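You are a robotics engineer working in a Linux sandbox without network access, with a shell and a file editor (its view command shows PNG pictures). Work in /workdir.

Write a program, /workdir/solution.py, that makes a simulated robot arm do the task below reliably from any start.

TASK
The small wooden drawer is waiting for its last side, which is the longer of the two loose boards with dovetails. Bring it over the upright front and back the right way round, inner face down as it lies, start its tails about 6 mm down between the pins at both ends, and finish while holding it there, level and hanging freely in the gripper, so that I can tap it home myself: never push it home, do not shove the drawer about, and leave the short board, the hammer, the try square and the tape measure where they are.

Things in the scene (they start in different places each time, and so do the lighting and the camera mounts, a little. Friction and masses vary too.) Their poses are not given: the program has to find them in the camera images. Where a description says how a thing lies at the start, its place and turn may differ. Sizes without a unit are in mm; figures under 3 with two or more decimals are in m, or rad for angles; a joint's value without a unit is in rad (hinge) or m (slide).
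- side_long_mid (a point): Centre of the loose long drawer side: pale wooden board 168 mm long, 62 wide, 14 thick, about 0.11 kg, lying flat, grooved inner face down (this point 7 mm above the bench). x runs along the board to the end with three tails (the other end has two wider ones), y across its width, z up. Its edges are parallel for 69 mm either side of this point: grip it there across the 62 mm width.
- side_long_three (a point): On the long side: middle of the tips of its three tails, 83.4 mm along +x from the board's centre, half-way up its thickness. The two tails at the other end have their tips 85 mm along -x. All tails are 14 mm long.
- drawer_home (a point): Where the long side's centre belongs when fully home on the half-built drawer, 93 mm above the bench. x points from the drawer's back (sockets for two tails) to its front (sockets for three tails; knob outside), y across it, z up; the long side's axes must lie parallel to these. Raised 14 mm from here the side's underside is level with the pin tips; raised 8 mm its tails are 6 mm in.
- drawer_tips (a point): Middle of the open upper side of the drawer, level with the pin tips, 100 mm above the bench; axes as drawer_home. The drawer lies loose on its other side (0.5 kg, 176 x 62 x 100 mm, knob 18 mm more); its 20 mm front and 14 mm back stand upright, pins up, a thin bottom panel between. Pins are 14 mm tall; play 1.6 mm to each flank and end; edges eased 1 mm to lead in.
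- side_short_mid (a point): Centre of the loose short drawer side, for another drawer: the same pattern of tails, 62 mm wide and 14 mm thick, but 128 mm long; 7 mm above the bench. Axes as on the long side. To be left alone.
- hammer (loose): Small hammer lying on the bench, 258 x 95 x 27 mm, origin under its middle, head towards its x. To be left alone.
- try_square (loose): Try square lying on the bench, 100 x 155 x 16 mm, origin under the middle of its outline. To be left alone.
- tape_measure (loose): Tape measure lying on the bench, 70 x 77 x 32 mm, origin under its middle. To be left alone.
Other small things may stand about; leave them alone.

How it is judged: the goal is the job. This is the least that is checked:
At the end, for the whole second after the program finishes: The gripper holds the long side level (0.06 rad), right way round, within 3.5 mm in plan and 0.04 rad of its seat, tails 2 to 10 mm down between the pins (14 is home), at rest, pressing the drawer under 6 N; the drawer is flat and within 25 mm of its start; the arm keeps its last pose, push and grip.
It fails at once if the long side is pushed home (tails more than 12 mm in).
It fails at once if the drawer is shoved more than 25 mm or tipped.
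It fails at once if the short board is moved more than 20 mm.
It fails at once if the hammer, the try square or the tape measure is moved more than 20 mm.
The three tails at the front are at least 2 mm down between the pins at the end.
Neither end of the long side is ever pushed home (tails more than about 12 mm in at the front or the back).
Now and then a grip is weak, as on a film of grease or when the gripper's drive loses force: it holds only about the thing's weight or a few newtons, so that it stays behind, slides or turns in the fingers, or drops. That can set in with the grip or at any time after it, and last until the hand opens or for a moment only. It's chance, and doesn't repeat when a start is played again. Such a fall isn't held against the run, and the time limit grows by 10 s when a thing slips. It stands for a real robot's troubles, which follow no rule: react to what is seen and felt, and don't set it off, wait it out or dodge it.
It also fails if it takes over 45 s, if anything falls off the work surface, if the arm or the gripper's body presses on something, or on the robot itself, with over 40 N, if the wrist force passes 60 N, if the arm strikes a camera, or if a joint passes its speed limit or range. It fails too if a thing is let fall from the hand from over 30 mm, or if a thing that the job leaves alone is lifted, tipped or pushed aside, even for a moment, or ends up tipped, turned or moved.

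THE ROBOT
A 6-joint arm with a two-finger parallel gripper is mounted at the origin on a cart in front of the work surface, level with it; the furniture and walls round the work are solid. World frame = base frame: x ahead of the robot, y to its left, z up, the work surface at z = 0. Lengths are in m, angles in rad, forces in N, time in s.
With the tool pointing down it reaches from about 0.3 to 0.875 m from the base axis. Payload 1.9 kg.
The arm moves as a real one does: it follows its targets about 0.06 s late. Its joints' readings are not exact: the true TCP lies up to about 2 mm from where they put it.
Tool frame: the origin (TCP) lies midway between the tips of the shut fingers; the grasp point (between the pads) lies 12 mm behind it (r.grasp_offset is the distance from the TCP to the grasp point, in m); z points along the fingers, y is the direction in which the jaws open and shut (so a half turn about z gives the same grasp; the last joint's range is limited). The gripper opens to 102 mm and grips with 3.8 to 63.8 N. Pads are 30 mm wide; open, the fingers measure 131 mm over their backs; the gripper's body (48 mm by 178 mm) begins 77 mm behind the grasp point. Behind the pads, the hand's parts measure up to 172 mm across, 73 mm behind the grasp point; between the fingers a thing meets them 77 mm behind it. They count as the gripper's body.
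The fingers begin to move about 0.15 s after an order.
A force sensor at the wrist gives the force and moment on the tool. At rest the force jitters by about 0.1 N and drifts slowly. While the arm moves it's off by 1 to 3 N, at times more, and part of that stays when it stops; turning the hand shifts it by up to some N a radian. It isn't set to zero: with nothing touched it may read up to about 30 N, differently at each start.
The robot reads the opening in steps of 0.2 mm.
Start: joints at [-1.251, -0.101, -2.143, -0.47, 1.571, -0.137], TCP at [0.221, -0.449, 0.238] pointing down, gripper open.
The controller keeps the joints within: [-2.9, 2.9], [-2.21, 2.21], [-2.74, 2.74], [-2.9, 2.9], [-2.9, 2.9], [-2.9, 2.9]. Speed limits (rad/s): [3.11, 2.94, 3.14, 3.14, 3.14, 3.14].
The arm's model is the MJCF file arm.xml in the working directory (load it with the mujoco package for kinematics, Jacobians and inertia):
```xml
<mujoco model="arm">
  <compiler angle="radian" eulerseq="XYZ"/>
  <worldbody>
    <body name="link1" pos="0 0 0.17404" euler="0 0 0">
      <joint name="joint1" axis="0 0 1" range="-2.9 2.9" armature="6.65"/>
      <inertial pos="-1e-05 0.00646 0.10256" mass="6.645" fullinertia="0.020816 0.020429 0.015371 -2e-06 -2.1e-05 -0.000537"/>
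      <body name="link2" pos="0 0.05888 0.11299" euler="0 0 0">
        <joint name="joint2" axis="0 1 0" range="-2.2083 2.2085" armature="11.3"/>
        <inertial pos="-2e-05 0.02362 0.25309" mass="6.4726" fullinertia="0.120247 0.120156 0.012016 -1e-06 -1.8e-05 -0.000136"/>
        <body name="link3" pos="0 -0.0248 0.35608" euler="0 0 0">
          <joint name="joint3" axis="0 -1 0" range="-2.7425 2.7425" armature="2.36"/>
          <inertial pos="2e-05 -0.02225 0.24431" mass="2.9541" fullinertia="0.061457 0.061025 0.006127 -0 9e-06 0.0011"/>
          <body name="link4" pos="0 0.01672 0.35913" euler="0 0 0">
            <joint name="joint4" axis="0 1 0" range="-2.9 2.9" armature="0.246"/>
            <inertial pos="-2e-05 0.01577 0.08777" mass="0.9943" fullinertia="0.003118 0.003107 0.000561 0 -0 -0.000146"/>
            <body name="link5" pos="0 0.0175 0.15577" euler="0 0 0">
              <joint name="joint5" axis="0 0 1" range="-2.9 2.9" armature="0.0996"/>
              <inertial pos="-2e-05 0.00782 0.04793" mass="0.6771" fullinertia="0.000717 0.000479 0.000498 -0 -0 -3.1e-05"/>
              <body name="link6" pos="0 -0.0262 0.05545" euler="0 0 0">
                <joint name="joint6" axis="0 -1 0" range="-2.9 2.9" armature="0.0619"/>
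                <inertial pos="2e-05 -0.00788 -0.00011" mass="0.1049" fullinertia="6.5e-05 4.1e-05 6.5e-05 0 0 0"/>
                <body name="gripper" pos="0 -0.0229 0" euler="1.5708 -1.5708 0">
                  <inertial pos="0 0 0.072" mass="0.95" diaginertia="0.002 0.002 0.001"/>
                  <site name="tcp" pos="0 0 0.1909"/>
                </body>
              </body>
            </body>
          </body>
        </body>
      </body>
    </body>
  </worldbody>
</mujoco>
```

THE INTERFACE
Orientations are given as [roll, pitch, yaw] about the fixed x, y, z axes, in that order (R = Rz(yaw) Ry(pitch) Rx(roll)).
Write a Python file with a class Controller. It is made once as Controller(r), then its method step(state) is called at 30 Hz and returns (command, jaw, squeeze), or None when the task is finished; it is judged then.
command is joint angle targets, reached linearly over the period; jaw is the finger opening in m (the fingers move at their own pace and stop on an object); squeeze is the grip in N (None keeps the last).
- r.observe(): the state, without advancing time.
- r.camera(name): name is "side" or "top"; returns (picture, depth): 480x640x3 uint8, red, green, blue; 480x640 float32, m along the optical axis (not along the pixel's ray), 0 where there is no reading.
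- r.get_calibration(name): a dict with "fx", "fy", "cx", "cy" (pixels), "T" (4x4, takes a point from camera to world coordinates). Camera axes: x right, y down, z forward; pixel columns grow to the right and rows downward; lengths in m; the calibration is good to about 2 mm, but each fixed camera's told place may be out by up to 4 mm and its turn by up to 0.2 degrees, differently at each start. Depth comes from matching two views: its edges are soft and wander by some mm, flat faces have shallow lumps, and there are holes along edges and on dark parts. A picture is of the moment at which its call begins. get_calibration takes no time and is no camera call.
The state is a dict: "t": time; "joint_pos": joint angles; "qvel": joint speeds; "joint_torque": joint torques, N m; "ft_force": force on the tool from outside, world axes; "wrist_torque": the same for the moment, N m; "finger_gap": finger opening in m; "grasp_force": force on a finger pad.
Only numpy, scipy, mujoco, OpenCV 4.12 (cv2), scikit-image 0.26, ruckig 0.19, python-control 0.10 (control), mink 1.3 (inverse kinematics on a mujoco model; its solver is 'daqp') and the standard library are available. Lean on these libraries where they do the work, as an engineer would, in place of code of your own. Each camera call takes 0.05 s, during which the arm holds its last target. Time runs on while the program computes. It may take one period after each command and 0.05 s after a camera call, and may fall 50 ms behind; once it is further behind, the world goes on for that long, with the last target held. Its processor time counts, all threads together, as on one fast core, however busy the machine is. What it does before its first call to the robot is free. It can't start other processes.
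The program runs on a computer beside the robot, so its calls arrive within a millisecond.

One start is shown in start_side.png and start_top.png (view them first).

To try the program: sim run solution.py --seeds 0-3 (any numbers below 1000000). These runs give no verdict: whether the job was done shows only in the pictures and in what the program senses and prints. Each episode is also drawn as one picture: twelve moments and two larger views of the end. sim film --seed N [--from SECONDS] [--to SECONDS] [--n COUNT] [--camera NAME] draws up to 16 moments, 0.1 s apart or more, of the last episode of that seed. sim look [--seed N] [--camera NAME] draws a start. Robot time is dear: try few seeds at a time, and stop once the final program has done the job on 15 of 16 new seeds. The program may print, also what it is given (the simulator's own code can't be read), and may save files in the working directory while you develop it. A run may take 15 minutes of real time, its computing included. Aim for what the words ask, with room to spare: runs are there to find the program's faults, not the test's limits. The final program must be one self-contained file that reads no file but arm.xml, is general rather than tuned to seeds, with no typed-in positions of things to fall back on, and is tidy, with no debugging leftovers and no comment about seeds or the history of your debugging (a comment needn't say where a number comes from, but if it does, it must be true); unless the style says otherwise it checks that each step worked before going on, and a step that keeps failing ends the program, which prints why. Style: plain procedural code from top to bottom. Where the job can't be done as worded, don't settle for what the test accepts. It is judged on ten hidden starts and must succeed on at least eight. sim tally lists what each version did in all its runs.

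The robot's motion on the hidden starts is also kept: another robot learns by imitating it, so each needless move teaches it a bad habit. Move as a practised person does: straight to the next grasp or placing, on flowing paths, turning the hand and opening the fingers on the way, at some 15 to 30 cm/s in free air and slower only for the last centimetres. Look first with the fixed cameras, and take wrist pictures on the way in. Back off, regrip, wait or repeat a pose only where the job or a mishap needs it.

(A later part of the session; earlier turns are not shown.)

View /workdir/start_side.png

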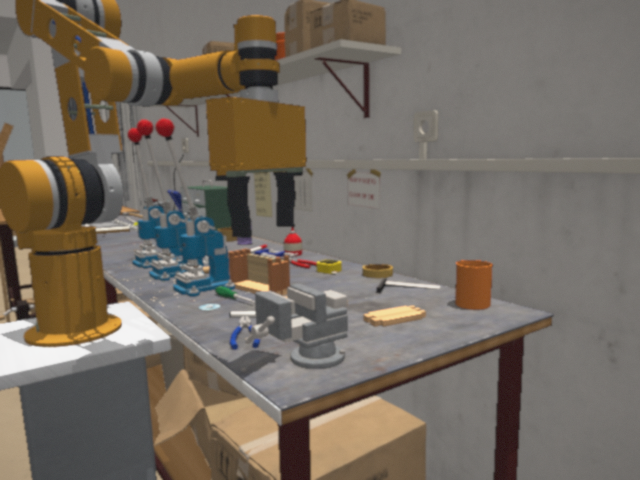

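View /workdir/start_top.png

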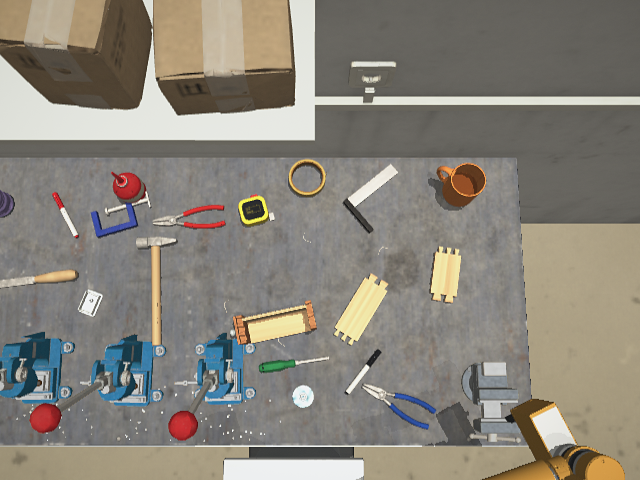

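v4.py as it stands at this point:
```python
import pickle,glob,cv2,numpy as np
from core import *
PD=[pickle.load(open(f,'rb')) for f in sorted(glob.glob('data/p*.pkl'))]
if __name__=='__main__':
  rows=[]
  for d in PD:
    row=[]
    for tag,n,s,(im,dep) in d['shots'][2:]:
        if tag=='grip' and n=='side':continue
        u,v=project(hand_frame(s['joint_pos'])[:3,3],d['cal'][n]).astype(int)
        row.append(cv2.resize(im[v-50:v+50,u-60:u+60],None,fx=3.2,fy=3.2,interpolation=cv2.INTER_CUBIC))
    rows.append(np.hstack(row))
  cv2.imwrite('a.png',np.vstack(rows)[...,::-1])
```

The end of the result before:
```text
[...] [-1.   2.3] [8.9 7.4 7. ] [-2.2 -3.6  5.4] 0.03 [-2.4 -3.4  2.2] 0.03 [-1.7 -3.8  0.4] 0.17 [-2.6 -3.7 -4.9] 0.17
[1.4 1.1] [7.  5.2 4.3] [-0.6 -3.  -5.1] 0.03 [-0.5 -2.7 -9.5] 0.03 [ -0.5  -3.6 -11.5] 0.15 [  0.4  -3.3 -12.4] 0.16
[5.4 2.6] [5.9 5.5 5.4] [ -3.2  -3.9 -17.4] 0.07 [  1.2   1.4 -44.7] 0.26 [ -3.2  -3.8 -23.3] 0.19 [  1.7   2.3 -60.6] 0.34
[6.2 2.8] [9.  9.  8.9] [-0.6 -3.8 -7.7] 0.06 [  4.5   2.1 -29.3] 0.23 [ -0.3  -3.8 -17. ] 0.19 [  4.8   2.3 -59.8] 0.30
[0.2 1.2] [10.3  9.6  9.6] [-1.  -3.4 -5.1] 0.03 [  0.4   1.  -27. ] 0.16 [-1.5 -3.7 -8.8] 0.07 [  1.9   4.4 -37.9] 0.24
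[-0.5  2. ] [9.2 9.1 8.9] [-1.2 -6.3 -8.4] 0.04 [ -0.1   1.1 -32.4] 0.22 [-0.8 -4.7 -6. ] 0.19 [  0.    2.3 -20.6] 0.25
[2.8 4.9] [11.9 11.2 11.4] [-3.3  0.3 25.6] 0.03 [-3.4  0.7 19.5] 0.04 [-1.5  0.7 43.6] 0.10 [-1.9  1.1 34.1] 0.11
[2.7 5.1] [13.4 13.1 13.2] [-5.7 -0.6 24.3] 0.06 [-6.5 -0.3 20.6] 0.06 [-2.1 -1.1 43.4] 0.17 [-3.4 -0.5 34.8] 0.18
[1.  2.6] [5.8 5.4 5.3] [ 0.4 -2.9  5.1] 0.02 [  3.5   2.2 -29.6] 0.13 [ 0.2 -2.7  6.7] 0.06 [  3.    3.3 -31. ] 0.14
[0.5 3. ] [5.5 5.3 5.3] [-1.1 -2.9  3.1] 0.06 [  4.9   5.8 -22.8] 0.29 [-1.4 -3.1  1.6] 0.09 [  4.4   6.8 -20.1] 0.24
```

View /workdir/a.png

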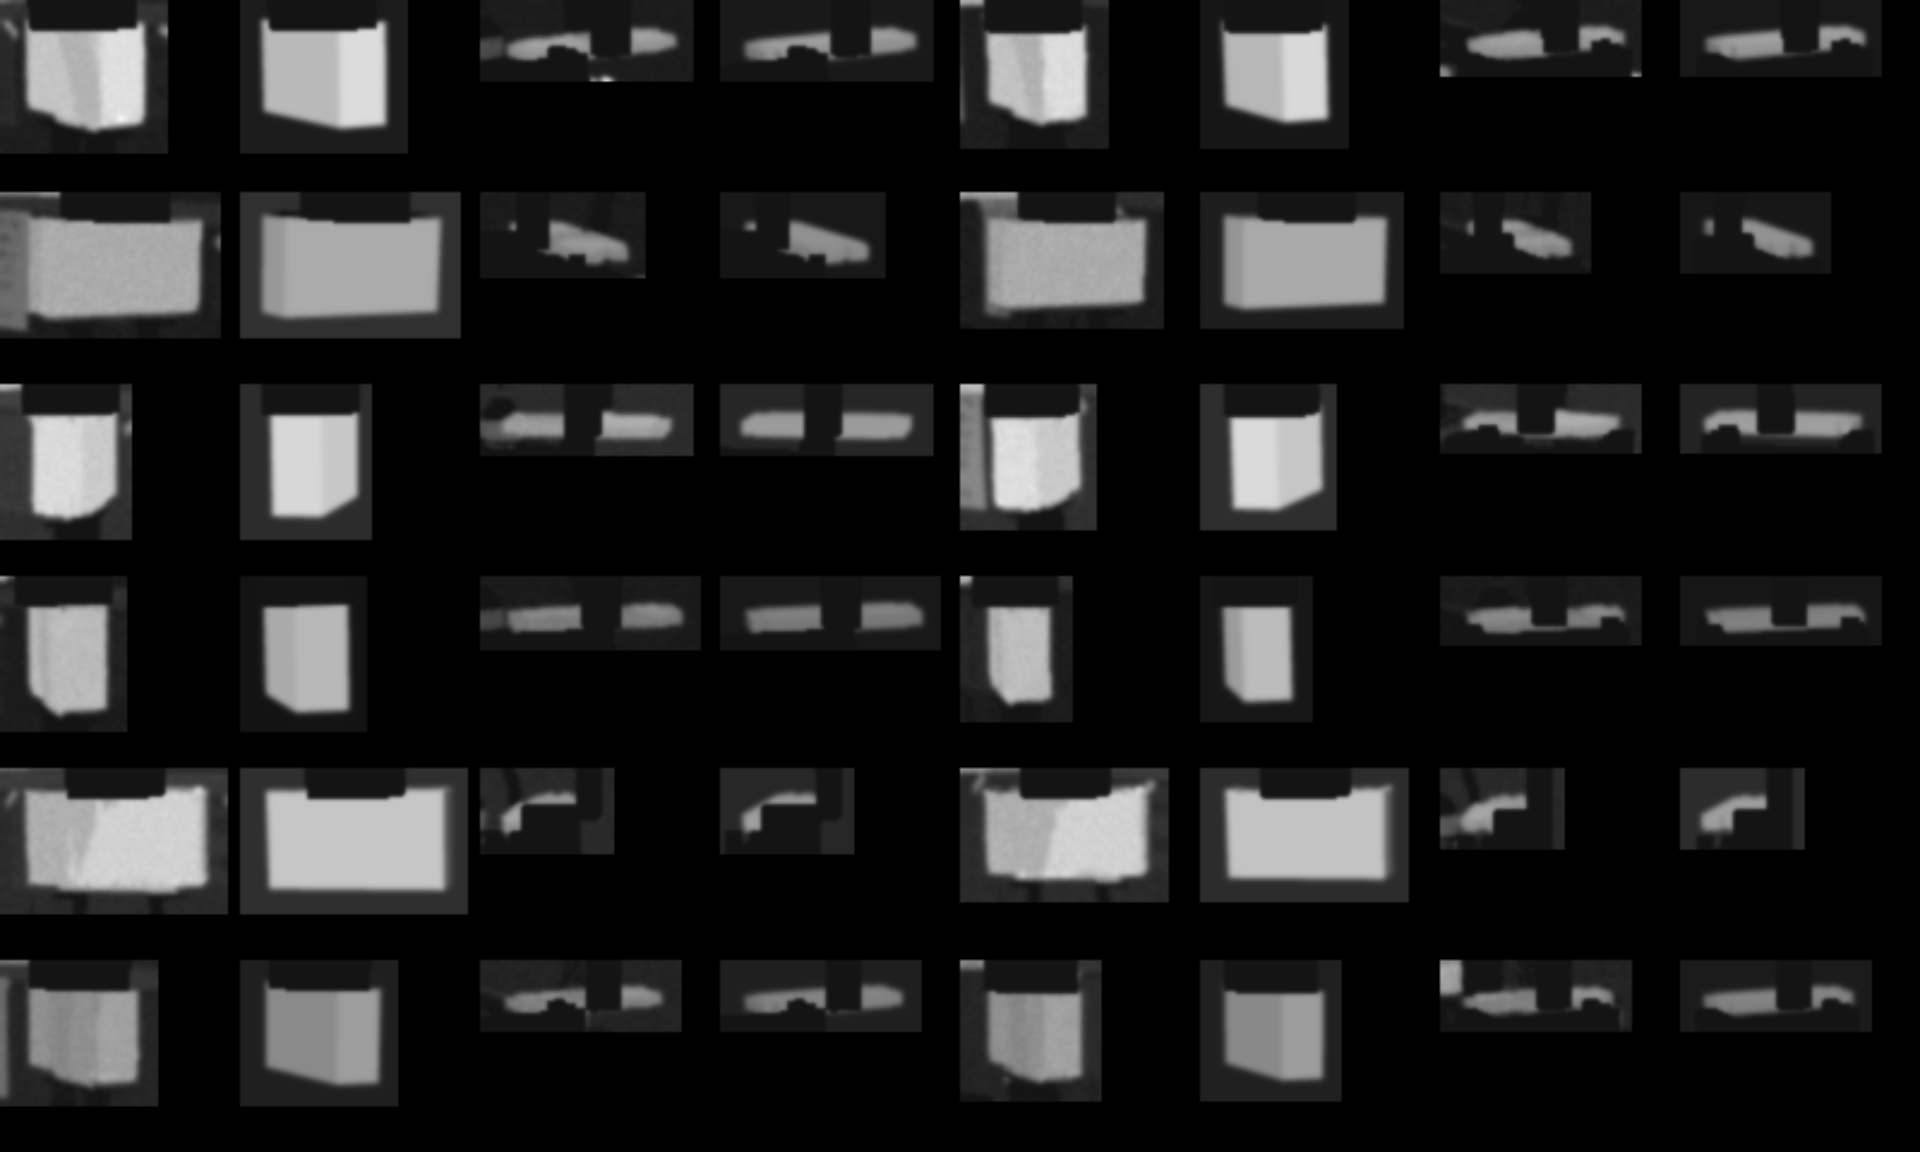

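```bash
cd /workdir; cat > solution.py <<'E'
"""Start the long drawer side in its dovetails and hold it there.

The top camera finds the drawer and the board by fitting drawn models of them
to its picture. The hand is fitted the same way, at the grasp and above the
drawer, which cancels the errors of the camera's mount and of the arm. The side
camera shows whether the board has moved in the fingers. The last millimetres
are guarded by the wrist force.

A pose is (x, y, z, yaw, pitch). The hand's frame sits at the TCP with z up,
x along the gripped board and y along the jaws.
"""
from types import SimpleNamespace

import cv2
import mink
import mujoco
import numpy as np
import ruckig
from scipy.spatial.transform import Rotation

MM = 1e-3
DT = 1 / 30

WIDTH = 62 * MM         # of the board
HALF_THICK = 7 * MM
TIPS = 100 * MM         # height of the pin tips
DEPTH = 6 * MM          # how far the tails are started
HOVER = 25 * MM         # gap above the pin tips for the last look
BITE = 4 * MM           # fingertips below the board's mid-plane
OPEN, SHUT = 86 * MM, 40 * MM
SQUEEZE = 40.0

FAST, SLOW, CREEP = 0.28, 0.04, 0.012
BUMP, TOUCH = 15.0, 2.5  # forces that stop a fast and a slow move
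CRUISE = 0.15           # fingertip height for crossing the bench
WRIST_RANGE = 2.83
ARM_OFFSET = 0.0683     # the arm's plane lies this far to the left of the base axis
ATTEMPTS = 4

cv2.setNumThreads(1)


class Mishap(Exception):
    """A step went wrong; the job is taken up again from a fresh look."""


class Stuck(Exception):
    """The job cannot go on."""


# ---------------------------------------------------------------- geometry

def frame(x=0.0, y=0.0, z=0.0, yaw=0.0, pitch=0.0, roll=0.0):
    T = np.eye(4)
    T[:3, :3] = Rotation.from_euler("xyz", [roll, pitch, yaw]).as_matrix()
    T[:3, 3] = x, y, z
    return T


def pose_of(T, near_yaw):
    yaw = np.arctan2(T[1, 0], T[0, 0])
    yaw += 2 * np.pi * round((near_yaw - yaw) / (2 * np.pi))
    return np.array([*T[:3, 3], yaw, -np.arcsin(T[2, 0])])


def at_height(pose, z):
    return np.array([pose[0], pose[1], z, pose[3], pose[4]])


def to_world(T, points):
    return points @ T[:3, :3].T + T[:3, 3]


def to_local(T, points):
    return (points - T[:3, 3]) @ T[:3, :3]


# ---------------------------------------------------------------- models (mm)

def quad(x0, x1, a0, b0, a1=None, b1=None):
    """Outline that spans y = a0..b0 at x0 and y = a1..b1 at x1."""
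    a1, b1 = (a0, b0) if a1 is None else (a1, b1)
    return np.array([[x0, a0], [x1, a1], [x1, b1], [x0, b0]]) * MM


def teeth(x0, x1, ys0, ys1):
    return [quad(x0, x1, *ys0[i:i + 2], *ys1[i:i + 2]) for i in range(0, len(ys0), 2)]


def flanks(centres, width):
    return [y + side * width / 2 for y in centres for side in (-1, 1)]


def solid(layers, plain=False):
    """Faces of a stack of (z0, z1, outlines per material), listed from the bottom.

    Faces of one material that look the same way share a shade; a plain solid has only one.
    """
    faces = []
    for level, (z0, z1, materials) in enumerate(layers):
        z0, z1 = z0 * MM, z1 * MM
        for material, outlines in enumerate(materials):
            for outline in outlines:
                faces.append((np.c_[outline, [z1] * 4], [0, 0, 1], 1 + 5 * material, 2 * level + 1))
                for a, b in zip(outline, np.roll(outline, -1, 0)):
                    normal = [b[1] - a[1], a[0] - b[0], 0]
                    facing = round(np.arctan2(normal[1], normal[0]) / (np.pi / 2)) % 4
                    wall = [[*a, z0], [*b, z0], [*b, z1], [*a, z1]]
                    faces.append((wall, normal, 2 + 5 * material + facing, 2 * level))
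    corners, normals, shades, order = map(np.array, zip(*faces))
    return SimpleNamespace(corners=corners, normals=normals, order=order,
                           shades=np.ones_like(shades) if plain else shades)


THREE, TWO = (-19.3, 0, 19.3), (-14.5, 14.5)
BOARD_PLAN = ([quad(-69.4, 69.4, -31, 31)]
              + teeth(69.4, 83.4, flanks(THREE, 6.3), flanks(THREE, 11.2))
              + teeth(-85, -69.4, flanks(TWO, 20.2), flanks(TWO, 15)))
ENDS = [quad(-85, -71, -31, 31), quad(71, 91, -31, 31)]
PANEL = [quad(-71, 71, -24, -18)]
PINS = (teeth(-85, -71, [-31, *flanks(TWO, 23.4), 31], [-31, *flanks(TWO, 18.4), 31])
        + teeth(71, 85, [-31, *flanks(THREE, 9.8), 31], [-31, *flanks(THREE, 14.4), 31])
        + [quad(85, 91, -31, 31)])

BOARD = solid([(-7, 7, [BOARD_PLAN])])
PLAIN_BOARD = solid([(-7, 7, [BOARD_PLAN])], plain=True)
DRAWER = solid([(0, 14, [[quad(-71, 71, -31, 31)], ENDS]), (14, 86, [[], ENDS, PANEL]),
                (86, 88, [[], [], PANEL]), (86, 100, [[], PINS])])
HAND = solid([(94, 187.5, [[quad(-24, 24, -89, 89)]]),
              (187.5, 187.5, [[], [quad(-22, 22, -83.5, 83.5)]])])
WRIST = solid([(190, 300, [[quad(-36, 36, -36, 36)]])], plain=True)
FINGER = solid([(-2, 80, [[quad(-15, 15, 31, 44)]])], plain=True)


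# ---------------------------------------------------------------- pictures

def take_picture(robot, name):
    """A picture, its point cloud, and where the joints put the hand at that moment."""
    q = robot.r.observe()["joint_pos"]
    rgb, depth = robot.r.camera(name)
    cal = robot.r.get_calibration(name)
    v, u = np.indices(depth.shape, np.float32)
    rays = np.dstack([(u - cal["cx"]) / cal["fx"], (v - cal["cy"]) / cal["fy"], np.ones_like(u)])
    depth = cv2.medianBlur(depth, 3)
    points = to_world(cal["T"], rays * depth[..., None])
    points[depth == 0] = np.nan
    return SimpleNamespace(rgb=np.float32(rgb), points=points, cal=cal, hand=hand_frame(q))


def chroma(rgb):
    """Colour without brightness, in which the grey bench and its shadows vanish."""
    return rgb @ np.float32([[1, 0, -1], [0.5, -1, 0.5]]).T / 20


def yellowness(rgb):
    return np.clip(rgb[..., :2].min(2) - rgb[..., 2], 0, None)[..., None] / 12


def woodiness(rgb):
    """Yellowness relative to brightness: the same for wood in light and in shade."""
    return 400 * yellowness(rgb) / (rgb.sum(2, keepdims=True) + 60)


def grow(mask, pixels):
    return cv2.dilate(np.uint8(mask), np.ones((2 * pixels + 1,) * 2, np.uint8)) > 0


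def project(points, cal):
    p = to_local(cal["T"], points)
    return p[..., :2] / p[..., 2:] * [cal["fx"], cal["fy"]] + [cal["cx"], cal["cy"]]


def window(shape, T, cal, margin):
    uv = project(to_world(T, shape.corners.reshape(-1, 3)), cal).astype(int)
    u0, v0 = np.clip(uv.min(0) - margin, 0, [630, 470])
    u1, v1 = np.clip(uv.max(0) + margin, [u0 + 10, v0 + 10], [640, 480])
    return np.s_[v0:v1, u0:u1]


def draw(shape, T, cal, win, fine=5):
    """Each pixel's share of each of the shape's shades; shade 0 is the background."""
    rows, cols = win[0].stop - win[0].start, win[1].stop - win[1].start
    corners = to_world(T, shape.corners)
    sight = cal["T"][:3, 3] - corners.mean(1)
    facing = np.sum(sight * (shape.normals @ T[:3, :3].T), 1) > 0
    uv = (project(corners, cal) - [win[1].start, win[0].start] + 0.5) * fine - 0.5
    uv = np.round(16 * uv).astype(np.int32)
    canvas = np.zeros((rows * fine, cols * fine), np.uint8)
    for i in np.lexsort((-np.linalg.norm(sight, axis=1), shape.order)):
        if facing[i]:
            cv2.fillConvexPoly(canvas, uv[i], int(shape.shades[i]), shift=4)
    count = shape.shades.max() + 1
    pixel = (np.arange(rows * fine)[:, None] // fine * cols + np.arange(cols * fine) // fine) * count
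    tally = np.bincount((pixel + canvas).ravel(), minlength=rows * cols * count)
    return np.float32(tally.reshape(rows, cols, count)) / fine ** 2


def silhouette(shape, T, cal):
    mask = np.zeros((480, 640), bool)
    win = window(shape, T, cal, 3)
    mask[win] = draw(shape, T, cal, win)[..., 0] < 0.7
    return mask


def fit(shape, place, steps, image, cal, hidden=None, lens=0.0, prior=0.0):
    """Find the p for which the shape, drawn at place(p), best matches the image.

    Robust Gauss-Newton from p = 0, from blurred to sharp, with the colours of
    the shades solved for on the way. steps are changes of p worth about a third
    of a pixel, lens is the camera's blur in pixels, prior pulls p towards 0.
    Returns p and the misfit.
    """
    steps = np.array(steps)
    p = np.zeros(len(steps))
    win = window(shape, place(p), cal, 9)
    clear = np.ones(image[win].shape[:2], bool) if hidden is None else ~hidden[win]

    def shares_at(at):
        shares = draw(shape, place(at), cal, win)
        return cv2.GaussianBlur(shares, (0, 0), lens) if lens else shares

    def soften(layers):
        return cv2.GaussianBlur(np.float32(layers * clear[..., None]), (0, 0), blur).reshape(clear.size, -1)

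    trust = 1.0
    for blur in (2, 2, 1.2, 0.7, 0.7, 0.7, 0.7):
        shares = shares_at(p)
        near = (grow(shares[..., 0] < 0.5, 4) & clear).ravel()
        A, seen = soften(shares), soften(image[win])
        weighted = A * (trust * near)[:, None]
        colours = np.linalg.solve(weighted.T @ A + 0.01 * np.eye(A.shape[1]), weighted.T @ seen)
        error = seen - A @ colours
        trust = 1 / (1 + np.sum(error ** 2, 1))
        J = np.stack([soften((shares_at(p + d) - shares_at(p - d)) @ colours).ravel() / 2
                      for d in np.diag(steps)], 1)
        weighted = J * np.repeat(trust * near, error.shape[1])[:, None]
        p += steps * np.linalg.solve(weighted.T @ J + (prior + 1e-3) * np.eye(len(p)),
                                     weighted.T @ error.ravel() - prior * p / steps)
    return p, -np.log(trust[near]).mean() if near.any() else np.inf


def fit_in_plan(shape, T, picture, hidden=None):
    """Slide and turn a shape to where the top camera shows it: (dx, dy, dyaw), frame, misfit."""
    def place(p):
        return frame(*(T[:3, 3] + [p[0], p[1], 0]), p[2]) @ frame(*-T[:3, 3]) @ T

    p, misfit = fit(shape, place, [0.7 * MM, 0.7 * MM, 0.008], chroma(picture.rgb), picture.cal, hidden)
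    return p, place(p), misfit


def search_plan(points, plan, turn):
    """Best (score, x, y, yaw) of a plan among points seen from above; a full match scores 1."""
    cell, half, corner = 4 * MM, 26, np.array([0.1, -0.75])
    grid = np.zeros((375, 225), np.float32)
    ij = np.round((points[:, :2] - corner) / cell).astype(int)
    ij = ij[np.all((ij >= 0) & (ij < grid.shape[::-1]), 1)]
    grid[ij[:, 1], ij[:, 0]] = 1
    matches = []
    for yaw in np.arange(0, turn, np.pi / 36):
        canvas = np.zeros((4 * (2 * half + 1),) * 2, np.uint8)
        for outline in plan:
            uv = (outline @ frame(yaw=yaw)[:2, :2].T / cell + half + 0.5) * 4 - 0.5
            cv2.fillConvexPoly(canvas, np.round(uv).astype(np.int32), 1)
        inside = cv2.resize(np.float32(canvas), (2 * half + 1,) * 2, interpolation=cv2.INTER_AREA)
        around = grow(inside > 0, 3) & ~grow(inside > 0.5, 1)
        template = np.float32(inside / inside.sum() - 0.4 * around / around.sum())
        _, score, _, where = cv2.minMaxLoc(cv2.matchTemplate(grid, template, cv2.TM_CCORR))
        matches.append((score, *(corner + cell * (np.array(where) + half)), yaw))
    return max(matches)


def survey(picture):
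    """Points above the bench with the depth's offset removed, and which are wood, and pale wood."""
    points, rgb = picture.points.reshape(-1, 3), picture.rgb.reshape(-1, 3)
    keep = (points[:, 2] > -0.03) & (points[:, 2] < 0.25) & (np.hypot(points[:, 0], points[:, 1]) < 0.9)
    points, (red, green, blue) = points[keep], rgb[keep].T
    bench = np.median(points[points[:, 2] < 0.03, 2])
    sight = points - picture.cal["T"][:3, 3]
    points = points - sight * bench / sight[:, 2:]
    wood = (red - blue > 0.2 * red) & (green > blue) & (points[:, 2] < 0.13)
    return points, wood, wood & (green - blue > 0.8 * (red - green))


def find_drawer(picture, points, wood):
    """Frame on the bench under the long side's seat, as the top camera sees it."""
    score, x, y, yaw = search_plan(points[wood & (points[:, 2] > 0.075)], ENDS + PANEL, 2 * np.pi)
    _, drawer, misfit = fit_in_plan(DRAWER, frame(x, y, 0, yaw), picture)
    if score < 0.55 or misfit > 0.45:
        raise Stuck("the drawer is not to be seen")
    return drawer


def find_board(picture, points, pale, drawer):
    """Frame of the long side as the top camera sees it, or None."""
    x, y, z = to_local(drawer, points).T
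    points = points[pale & ~((abs(x - 0.003) < 0.092) & (abs(y) < 0.036) & (z < 0.07))]
    score, x, y, yaw = search_plan(points, BOARD_PLAN, np.pi)
    if score < 0.86:
        return None

    face = to_local(frame(x, y, 0, yaw), points)
    face = face[(abs(face[:, 0]) < 0.062) & (abs(face[:, 1]) < 0.023)]
    rise_x, rise_y, top = np.linalg.lstsq(np.c_[face[:, :2], np.ones(len(face))], face[:, 2])[0]
    if top < 2.6 * HALF_THICK and abs(rise_x) < 0.05:
        rise_x, rise_y, top = 0.0, 0.0, 2 * HALF_THICK
    if abs(rise_x) > 0.5 or abs(rise_y) > 0.3:
        raise Stuck("the long side lies too steeply to be gripped from above")

    rough = frame(x, y, top, yaw, -np.arctan(rise_x), np.arctan(rise_y)) @ frame(z=-HALF_THICK)
    ways = [fit_in_plan(BOARD, rough @ frame(yaw=turn), picture) for turn in (0, np.pi)]
    return min(ways, key=lambda way: way[2])[1]


def measure_skew(picture, skew):
    """How far the top camera shows the hand from where the joints put it, as a pose difference."""
    hand = frame(*(pose_of(picture.hand, 0) + skew))
    win = window(HAND, hand, picture.cal, 16)
    x, y, z = np.moveaxis(to_local(hand, picture.points[win]), 2, 0)
    arm = (z > 0.22) | ((np.hypot(x, y) < 0.038) & (z > 0.15))
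    clutter = ~grow(z > 0.06, 2) & (chroma(picture.rgb[win])[..., 0] > 3)
    hidden = np.zeros(picture.rgb.shape[:2], bool)
    hidden[win] = grow(arm | clutter, 3)
    p, _, misfit = fit_in_plan(HAND, hand, picture, hidden)
    measured = skew + [p[0], p[1], 0, p[2], 0]
    if misfit > 0.5 or np.hypot(*measured[:2]) > 15 * MM or abs(measured[3]) > 0.04:
        print("the hand is unclear in the top picture; keeping the last estimate")
        return skew
    return measured


def measure_slip(picture, grip, drawer):
    """How far the side camera shows the board from its place in the hand: (along, up, pitch)."""
    cal = picture.cal
    right = cal["T"][:2, 0]

    def hand_at(p):
        return frame(*right * p[0], p[1]) @ picture.hand

    p, _ = fit(HAND, hand_at, [MM, MM], yellowness(picture.rgb), cal,
               grow(silhouette(WRIST, picture.hand, cal), 2), lens=0.9)
    hand = hand_at(p)
    near_side = frame(yaw=0 if to_local(hand, cal["T"][:3, 3])[1] > 0 else np.pi)
    hidden = grow(silhouette(FINGER, hand @ near_side, cal)
                  | silhouette(DRAWER, frame(*right * p[0], p[1]) @ drawer, cal), 1)

    def board_at(slip):
        return hand @ grip @ frame(slip[0], 0, slip[1], 0, slip[2])

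    image = woodiness(picture.rgb)
    win = window(PLAIN_BOARD, hand @ grip, cal, 20)
    votes = (np.minimum(image[win][..., 0], 3.0) - 1.7) * ~hidden[win]
    guesses = [np.array([0, up * MM, pitch]) for up in (0, -4, 4, -8, 8)
               for pitch in (0, -0.08, 0.08, -0.16, 0.16, -0.3, 0.3, -0.5, 0.5)]
    guess = max(guesses, key=lambda g: np.sum(votes * draw(PLAIN_BOARD, board_at(g), cal, win, 2)[..., 1]))
    p, misfit = fit(PLAIN_BOARD, lambda p: board_at(guess + p), [MM, MM, 0.015], image, cal, hidden,
                    lens=0.9, prior=0.3)
    return guess + p, misfit


# ---------------------------------------------------------------- motion

ARM = mink.Configuration(mujoco.MjModel.from_xml_path("arm.xml"))
TOOL = mink.FrameTask("tcp", "site", position_cost=1.0, orientation_cost=1.0)
TOOL_DOWN = np.diag([1.0, -1.0, -1.0, 1.0])


def hand_frame(q):
    ARM.update(q)
    return ARM.get_transform_frame_to_world("tcp", "site").as_matrix() @ TOOL_DOWN


def joints_for(pose, q):
    ARM.update(q)
    TOOL.set_target(mink.SE3.from_matrix(frame(*pose) @ TOOL_DOWN))
    for _ in range(3):
        ARM.integrate_inplace(mink.solve_ik(ARM, [TOOL], 1.0, "daqp", damping=1e-6), 1.0)
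    return ARM.q.copy()


def timed_path(points, speed, enter=0.0, leave=0.0, cut=0.09):
    """One pose per period along the points, with corners rounded off over the distance cut."""
    scale = np.array([1, 1, 1, 0.14, 0.14])
    points = np.array(points)
    t = np.linspace(0, 1, 60)[:, None]
    line = [points[:1]]
    for i in range(1, len(points) - 1):
        ends = []
        for j in (i - 1, i + 1):
            leg = points[j] - points[i]
            share = 1.0 if j in (0, len(points) - 1) else 0.5
            ends.append(points[i] + leg * min(share, cut / (np.linalg.norm(leg * scale) + 1e-9)))
        line.append((1 - t) ** 2 * ends[0] + 2 * t * (1 - t) * points[i] + t ** 2 * ends[1])
    line = np.vstack(line + [points[-1:]])
    arc = np.r_[0, np.cumsum(np.linalg.norm(np.diff(line, axis=0) * scale, axis=1))]

    wish, plan = ruckig.InputParameter(1), ruckig.Trajectory(1)
    wish.current_velocity, wish.target_velocity, wish.target_position = [enter], [leave], [arc[-1]]
    wish.max_velocity, wish.max_jerk = [speed], [3.0]
    wish.max_acceleration, wish.min_acceleration = [0.8], [-0.5]
    ruckig.Ruckig(1).calculate(wish, plan)
    times = np.linspace(0, plan.duration, max(round(plan.duration / DT), 1) + 1)[1:]
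    along = [plan.at_time(time)[0][0] for time in times]
    return np.stack([np.interp(along, arc, column) for column in line.T], 1)


def tick(robot, pose, precise=False):
    """Command a pose for one period. Precise ticks trim away what the joints fall short by."""
    due = (robot.pose + robot.previous) / 2
    robot.previous, robot.pose = robot.pose, np.array(pose)
    robot.q = joints_for(robot.pose + robot.trim, robot.q)
    robot.state = yield robot.q, robot.jaw, SQUEEZE
    robot.actual = pose_of(hand_frame(robot.state["joint_pos"]), robot.pose[3])
    robot.forces = robot.forces[-3:] + [robot.state["ft_force"]]
    if precise:
        robot.trim[:3] = np.clip(robot.trim + 0.15 * (due - robot.actual), -3 * MM, 3 * MM)[:3]
    else:
        robot.trim *= 0.9
    if robot.holding and robot.state["finger_gap"] < WIDTH - 4 * MM:
        robot.holding = False
        raise Mishap("the board slid out of the fingers")


def felt(robot, samples=4):
    return np.mean(robot.forces[-samples:], 0)


def hold(robot, ticks, precise=False):
    for _ in range(ticks):
        yield from tick(robot, robot.pose, precise)


def follow(robot, path, limit, unloaded, precise=False):
    """Follow a path until the force has changed by limit; returns whether it got to the end."""
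    for pose in path:
        yield from tick(robot, pose, precise)
        if np.linalg.norm(felt(robot, 2) - unloaded) > limit:
            robot.previous = robot.pose = robot.actual
            return False
    return True


def travel(robot, points, leave=0.0, cut=0.09):
    """Move through free air."""
    path = timed_path([robot.pose, *points], FAST, leave=leave, cut=cut)
    if not (yield from follow(robot, path, BUMP, felt(robot))):
        raise Mishap("the hand bumped into something")


def brake(robot):
    stride = robot.pose - robot.previous
    for share in np.linspace(1, 0, 7)[1:-1]:
        yield from tick(robot, robot.pose + share * stride)


# ---------------------------------------------------------------- the job

def look(robot, drawer):
    """Find the drawer and the board; after a mishap the hand first has to uncover them."""
    for _ in range(3):
        way_out = robot.start - robot.pose
        way_out[3] = 0
        distance = np.linalg.norm(way_out[:2])
        if distance > 5 * MM:
            aside = at_height(robot.pose + way_out * min(1, 0.25 / distance), robot.start[2])
            yield from travel(robot, [at_height(robot.pose, 0.2), aside])
        picture = take_picture(robot, "top")
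        points, wood, pale = survey(picture)
        if drawer is None:
            drawer = find_drawer(picture, points, wood)
            robot.skew = measure_skew(picture, robot.skew)
            return drawer, find_board(picture, points, pale, drawer), points
        board = find_board(picture, points, pale, drawer)
        if board is not None:
            _, drawer, _ = fit_in_plan(DRAWER, drawer, picture, grow(silhouette(BOARD, board, picture.cal), 3))
            break
    return drawer, board, points


def wrist_angle(xy, yaw):
    return np.arctan2(xy[1], xy[0]) - np.arcsin(ARM_OFFSET / np.hypot(*xy)) - yaw


def plan_grasp(robot, board, drawer, points):
    """Choose the grasp with room for the hand and the least turning.

    Returns its pose, the jaw opening, the board's half turn in the hand and the
    hand's yaw above the drawer. Where the last joint cannot make the whole turn,
    the hand comes down slightly askew and the closing fingers turn the board.
    """
    def crowding(along):
        x, y, z = to_local(board @ frame(along, 0, -BITE), points).T
        fingers = (abs(x) < 0.019) & (abs(y) > OPEN / 2 - 0.003) & (abs(y) < OPEN / 2 + 0.016) & (z > 0.006)
        body = (abs(x) < 0.028) & (abs(y) < 0.093) & (z > 0.083)
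        return np.sum(fingers | body)

    along = next((a * MM for a in (0, 10, -10, 20, -20, 30, -30, 45, -45) if crowding(a * MM) < 8), None)
    if along is None:
        raise Stuck("there is no room for the fingers beside the long side")

    options = []
    for half_turn in (0, np.pi):
        grasp = pose_of(board @ frame(along, 0, -BITE, half_turn), 0) - robot.skew
        seat = pose_of(drawer @ frame(along, 0, 0, half_turn), 0) - robot.skew
        for pose in (grasp, seat):
            pose[3] += 2 * np.pi * round(wrist_angle(pose[:2], pose[3]) / (2 * np.pi))
        if abs(wrist_angle(seat[:2], seat[3])) < WRIST_RANGE:
            wrist = wrist_angle(grasp[:2], grasp[3])
            askew = wrist - np.clip(wrist, -WRIST_RANGE, WRIST_RANGE)
            grasp[3] += askew
            turning = abs(seat[3] - grasp[3]) + 0.7 * abs(grasp[3] - robot.pose[3])
            options.append((abs(askew), turning, grasp, half_turn, seat[3]))
    askew, _, grasp, half_turn, seat_yaw = min(options, key=lambda option: option[:2])
    return grasp, OPEN + 0.03 * askew, half_turn, seat_yaw


def pick(robot, board, grasp, half_turn):
    """Grip the board; returns its frame in the hand."""
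    above = at_height(grasp, grasp[2] + 14 * MM)
    yield from travel(robot, [at_height(grasp, max(0.19, grasp[2] + 0.08)), above], leave=SLOW)
    yield from follow(robot, timed_path([above, grasp], SLOW, enter=SLOW), 3 * TOUCH, felt(robot), True)
    if robot.pose[2] > grasp[2] + 4 * MM:
        raise Mishap("the fingers landed on something")

    robot.jaw = SHUT
    yield from hold(robot, 1, True)
    robot.skew = measure_skew(take_picture(robot, "top"), robot.skew)
    for _ in range(20):
        yield from hold(robot, 1, robot.state["grasp_force"] < 1)
        if robot.state["grasp_force"] > 0.7 * SQUEEZE and abs(robot.state["finger_gap"] - WIDTH) < 1.5 * MM:
            robot.holding = True
            along, _, up = to_local(frame(*(robot.actual + robot.skew)), board[:3, 3])
            return frame(along, 0, up, half_turn)
    raise Mishap("the fingers got no firm grip across the board")


def hand_pose_for(robot, drawer, grip, depth, near_yaw):
    """The hand's pose that has the board level over its seat with the tails in by depth."""
    board = drawer @ frame(z=TIPS + HALF_THICK - depth)
    return pose_of(board @ np.linalg.inv(grip), near_yaw) - robot.skew


def carry(robot, drawer, grip, seat_yaw):
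    hover = hand_pose_for(robot, drawer, grip, -HOVER, seat_yaw)
    room = np.linalg.norm(hover[:2] - robot.pose[:2]) - 0.14
    points = [at_height(robot.pose, CRUISE), hover] if room > -0.13 else [at_height(robot.pose, hover[2]), hover]
    yield from travel(robot, points, cut=np.clip(room, 0.03, 0.09))
    yield from hold(robot, 2)


def check_grip(robot, drawer, grip):
    """Look at the board in the hand; returns its frame there, updated if it has slid a little."""
    if robot.state["grasp_force"] < 0.5 * SQUEEZE:
        raise Mishap("the grip has gone weak")
    (along, up, pitch), misfit = measure_slip(take_picture(robot, "side"), grip, frame(*-robot.skew[:3]) @ drawer)
    if abs(up) < 2.5 * MM and abs(pitch) < 0.035:
        return grip
    if grip[2, 3] + up < -2 * MM or abs(pitch) > 0.15:
        raise Mishap("the board has slid or turned too far in the fingers")
    print(f"the board has moved {up / MM:.1f} mm and {pitch:.2f} rad in the fingers; allowing for that")
    return grip @ frame(0, 0, up, 0, pitch)


def start_tails(robot, drawer, grip):
    """Lower the tails between the pins; where they land on a pin, lift and try just beside."""
    beside = [(0, 0), (1, 0), (-1, 0), (0, 1), (0, -1), (1, 1), (-1, 1), (-1, -1), (1, -1), (2, 0), (-2, 0)]
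    unloaded = felt(robot)
    for dx, dy in 2.5 * MM * np.array(beside):
        seat = drawer @ frame(dx, dy)
        goal = hand_pose_for(robot, seat, grip, DEPTH, robot.pose[3])
        brink = at_height(goal, goal[2] + DEPTH + 3 * MM)
        if robot.pose[2] > brink[2]:
            yield from travel(robot, [at_height(goal, (robot.pose[2] + brink[2]) / 2), brink], leave=CREEP)
        else:
            yield from travel(robot, [at_height(robot.pose, brink[2]), brink])
        if (yield from follow(robot, timed_path([brink, goal], CREEP, enter=CREEP), TOUCH, unloaded, True)):
            yield from hold(robot, 5, True)
            return unloaded
        print(f"the tails touched at {(goal[2] + DEPTH - robot.pose[2]) / MM:.1f} mm in")
    raise Mishap("the tails would not go between the pins")


def hang_free(robot, unloaded):
    """Give way to any force of the pins on the tails."""
    for _ in range(3):
        push = felt(robot) - unloaded
        if np.linalg.norm(push) < 1.5:
            return
        eased = robot.pose + np.r_[0.5 * MM * push / np.linalg.norm(push), 0, 0]
        yield from follow(robot, timed_path([robot.pose, eased], CREEP), BUMP, unloaded, True)
        yield from hold(robot, 5, True)
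    if np.linalg.norm(felt(robot) - unloaded) > 4:
        raise Mishap("the board keeps pressing on the drawer")


def let_go(robot, spot):
    """Open the hand, after laying the board down at spot if it is still held."""
    try:
        yield from brake(robot)
        if robot.holding:
            above = at_height(spot, spot[2] + 0.04)
            yield from travel(robot, [at_height(robot.pose, CRUISE + 0.02), at_height(spot, CRUISE + 0.02), above],
                              leave=SLOW)
            yield from follow(robot, timed_path([above, spot], SLOW, enter=SLOW), 3 * TOUCH, felt(robot))
    except Mishap as mishap:
        if robot.holding:
            raise Stuck(f"{mishap} while laying the board down")
        yield from brake(robot)
    robot.holding, robot.jaw = False, OPEN
    yield from hold(robot, 8)


def job(r):
    state = r.observe()
    start = pose_of(hand_frame(state["joint_pos"]), state["joint_pos"][0] - state["joint_pos"][5])
    robot = SimpleNamespace(r=r, state=state, q=state["joint_pos"], start=start, pose=start, previous=start,
                            actual=start, trim=np.zeros(5), skew=np.zeros(5), forces=[state["ft_force"]],
                            jaw=OPEN, holding=False)
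    drawer = spot = None
    for _ in range(ATTEMPTS):
        try:
            drawer, board, points = yield from look(robot, drawer)
            if board is None:
                raise Stuck("the long side is not to be seen")
            grasp, robot.jaw, half_turn, seat_yaw = plan_grasp(robot, board, drawer, points)
            if spot is None or grasp[2] < HALF_THICK:
                spot = grasp
            grip = yield from pick(robot, board, grasp, half_turn)
            yield from carry(robot, drawer, grip, seat_yaw)
            robot.skew = measure_skew(take_picture(robot, "top"), robot.skew)
            grip = check_grip(robot, drawer, grip)
            yield from hold(robot, 2)
            for _ in range(3):
                unloaded = yield from start_tails(robot, drawer, grip)
                yield from hang_free(robot, unloaded)
                planned, grip = grip, check_grip(robot, drawer, grip)
                yield from hold(robot, 1)
                if grip is planned:
                    print("the tails are started and the long side hangs in the gripper")
                    return
            raise Mishap("the board keeps moving in the fingers")
        except Mishap as mishap:
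            print(f"{robot.state['t']:.1f} s: {mishap}")
            yield from let_go(robot, spot)
    raise Stuck(f"{ATTEMPTS} attempts have failed")


class Controller:
    def __init__(self, r):
        self.job = job(r)
        self.started = False

    def step(self, state):
        try:
            command = self.job.send(state if self.started else None)
        except StopIteration:
            return None
        except Stuck as reason:
            print(f"giving up: {reason}")
            return None
        self.started = True
        return command
E
cat > t7.py <<'E'
import pickle,glob,time,numpy as np
import solution as S
from types import SimpleNamespace as N
np.set_printoptions(precision=1,suppress=True,linewidth=200)
def pic(d,tag,n):
    s,x=[(s,x) for t,m,s,x in d['shots'] if (t,m)==(tag,n)][0]
    return S.take_picture(N(r=N(observe=lambda:s,camera=lambda n:x,get_calibration=lambda n:d['cal'][n])),n)
sp=S.search_plan
def sp2(*a): r=sp(*a);print('  score',round(r[0],2),end='');return r
S.search_plan=sp2
for f in sorted(glob.glob('data/p*.pkl')):
    d=pickle.load(open(f,'rb'));t=time.time()
    p=pic(d,'start','top');pts,wood,pale=S.survey(p);dr=S.find_drawer(p,pts,wood);b=S.find_board(p,pts,pale,dr);sk=S.measure_skew(p,np.zeros(5))
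    print(' t',round(time.time()-t,2),(S.pose_of(dr,d['dr'][2])[[0,1,3]]-d['dr'])*1e3,(S.pose_of(b,d['b'][2])[[0,1,3]]-d['b'])*1e3,sk*1e3)
    print('   ',S.plan_grasp(N(skew=sk,pose=np.array([.22,-.45,.24,-1.11,0])),b,dr,pts))
    p=pic(d,'grip','top');sk=S.measure_skew(p,sk);rel=np.linalg.inv(S.frame(*(S.pose_of(p.hand,0)+sk)))@b
    G=S.frame(rel[0,3],0,rel[2,3],0 if rel[0,0]>0 else np.pi);sk2=S.measure_skew(pic(d,'hover','top'),sk);print('   ',sk*1e3,sk2*1e3)
    for tag in('near','hover'):
      p=pic(d,tag,'side');o=[]
      for dz,pt in((0,0),(.005,0),(0,.06),(.004,-.13),(-.005,.3)):
        s,m=S.measure_slip(p,G@S.frame(0,0,dz,0,pt),S.frame(*-sk2[:3])@dr);o.append(f'{(s+[0,dz,pt])*1e3} {m:.2f}')
      print('   ',*o)
E
export OMP_NUM_THREADS=1 OPENBLAS_NUM_THREADS=1; python t7.py
```

```text
  score 0.77  score 0.99 t 1.57 [-0.   0.1 -0.5] [ 0. -0.  0.] [ 1.6 -2.7  0.  -8.9  0. ]
    (array([ 0.6, -0.3,  0. , -1. , -0. ]), np.float64(0.08600000000000001), 3.141592653589793, np.float64(-0.17447656916254956))
    [ 3.7 -1.8  0.  -9.   0. ] [ 5.1 -0.5  0.  -8.7  0. ]
    [-1.5  0.2 -2.6] 0.05 [-1.5  0.2 -2.5] 0.04 [-1.5  0.2 -3. ] 0.04 [-1.9  0.4 -1.7] 0.04 [-2.9 -0.4 -2.6] 0.05
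    [ -2.9   0.3 -11.1] 0.05 [ -2.8   0.4 -10.7] 0.05 [ -2.8   0.1 -11.9] 0.05 [ -3.1   0.7 -12.1] 0.05 [ -4.1  -0.7 -10.3] 0.05
  score 0.75  score 0.98 t 1.45 [ 0.   0.  -0.3] [-0.  -0.1 -0.2] [-0.1 -6.9  0.  -3.1  0. ]
    (array([ 0.5, -0.3,  0. , -0.6, -0. ]), np.float64(0.08600000000000001), 3.141592653589793, np.float64(-1.6216596344725613))
    [ 1.  -5.8  0.  -4.   0. ] [  2.3  -2.9   0.  -11.4   0. ]
    [-1.5 -0.7  5.4] 0.04 [-1.4 -0.8  6.1] 0.04 [-1.5 -1.   9.4] 0.04 [-1.9 -0.7  8.5] 0.04 [-2.4 -1.4  6.2] 0.04
    [-1.5  0.2 -6.7] 0.04 [-1.5  0.2 -6.4] 0.04 [-1.4  0.2 -8.1] 0.04 [-1.2  0.2 -5.3] 0.04 [-1.5 -0.3 -7.2] 0.04
  score 0.84  score 0.98 t 1.58 [-0.  -0.1  0.9] [0.  0.  0.3] [-2.8  1.7  0.  -6.2  0. ]
    (array([ 0.6, -0.4,  0. , -0.5, -0. ]), np.float64(0.08600000000000001), 3.141592653589793, np.float64(2.3024649261298107))
    [-2.3  2.8  0.  -6.2  0. ] [-0.7  3.1  0.  -7.2  0. ]
    [ -3.1  -1.3 -17.1] 0.07 [ -3.1  -1.3 -17.3] 0.07 [ -3.   -1.4 -17.5] 0.07 [ -3.8  -0.8 -18. ] 0.07 [ -4.   -2.3 -17.1] 0.07
    [-1.8 -0.8 -7. ] 0.07 [-1.8 -0.8 -7. ] 0.07 [-1.9 -1.  -7.2] 0.07 [-2.4 -0.5 -5.9] 0.07 [-2.7 -1.5 -6.3] 0.07
  score 0.82  score 0.98 t 1.36 [ 0.   0.1 -1.3] [ 0.  0. -0.] [ 1.  -2.8  0.  -4.8  0. ]
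    (array([ 0.5, -0.4,  0. , -1.8, -0. ]), np.float64(0.08600000000000001), 3.141592653589793, np.float64(-0.45884771613363895))
    [  1.7  -2.5   0.  -14.6   0. ] [ 4.7 -1.4  0.  -8.2  0. ]
    [-1.5 -0.3 -8.4] 0.04 [-1.5 -0.3 -8.5] 0.04 [-1.5 -0.4 -8.9] 0.04 [-2.1 -0.  -9.6] 0.04 [-2.7 -0.9 -8.5] 0.04
    [-2.3 -3.6 -6.3] 0.04 [-2.3 -3.6 -6.2] 0.04 [-2.2 -3.7 -7.2] 0.04 [-3.2 -3.2 -9. ] 0.04 [-2.6 -4.3 -6.3] 0.04
  score 0.78  score 0.96 t 0.98 [-0.  -0.1  1. ] [-0.   0.1  0.2] [-1.5 -1.2  0.  -6.1  0. ]
    (array([ 0.5, -0.3,  0. , -1.4, -0. ]), np.float64(0.08600000000000001), 0, np.float64(0.7301069635977037))
    [ -1.2  -1.3   0.  -11.8   0. ] [ 0.8 -1.4  0.  -8.4  0. ]
    [-1.7  2.3 24.6] 0.04 [-1.9  2.4 24.8] 0.04 [-2.6  2.5 29.3] 0.04 [-3.   3.1 27. ] 0.03 [-2.9  1.8 26.2] 0.04
    [-2.4  1.5 25.3] 0.06 [-3.   1.6 25.3] 0.06 [-2.2  1.3 29.9] 0.07 [-1.9  1.6 27.5] 0.07 [-2.4  0.9 25.8] 0.07
  score 0.85  score 0.98 t 1.46 [ 0.1  0.  -0. ] [-0.1  0.   0.5] [-5.2  0.1  0.  -6.5  0. ]
    (array([ 0.6, -0.3,  0. , -2.6, -0. ]), np.float64(0.08600000000000001), 3.141592653589793, np.float64(-0.10616364887759941))
    [-4.8 -0.3  0.  -7.8  0. ] [ -1.4  -0.1   0.  -11.2   0. ]
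    [-0.8  0.1  0.8] 0.02 [-0.8  0.1  0.7] 0.02 [-0.8  0.1 -0.2] 0.02 [-1.2  0.2  2. ] 0.02 [-1.9 -0.2  1. ] 0.02
    [-1.5 -0.   0.8] 0.06 [-1.5  0.   0.6] 0.06 [-1.5 -0.1 -0.1] 0.06 [-1.9  0.2  2.1] 0.06 [-2.7 -0.7  0.7] 0.06
```

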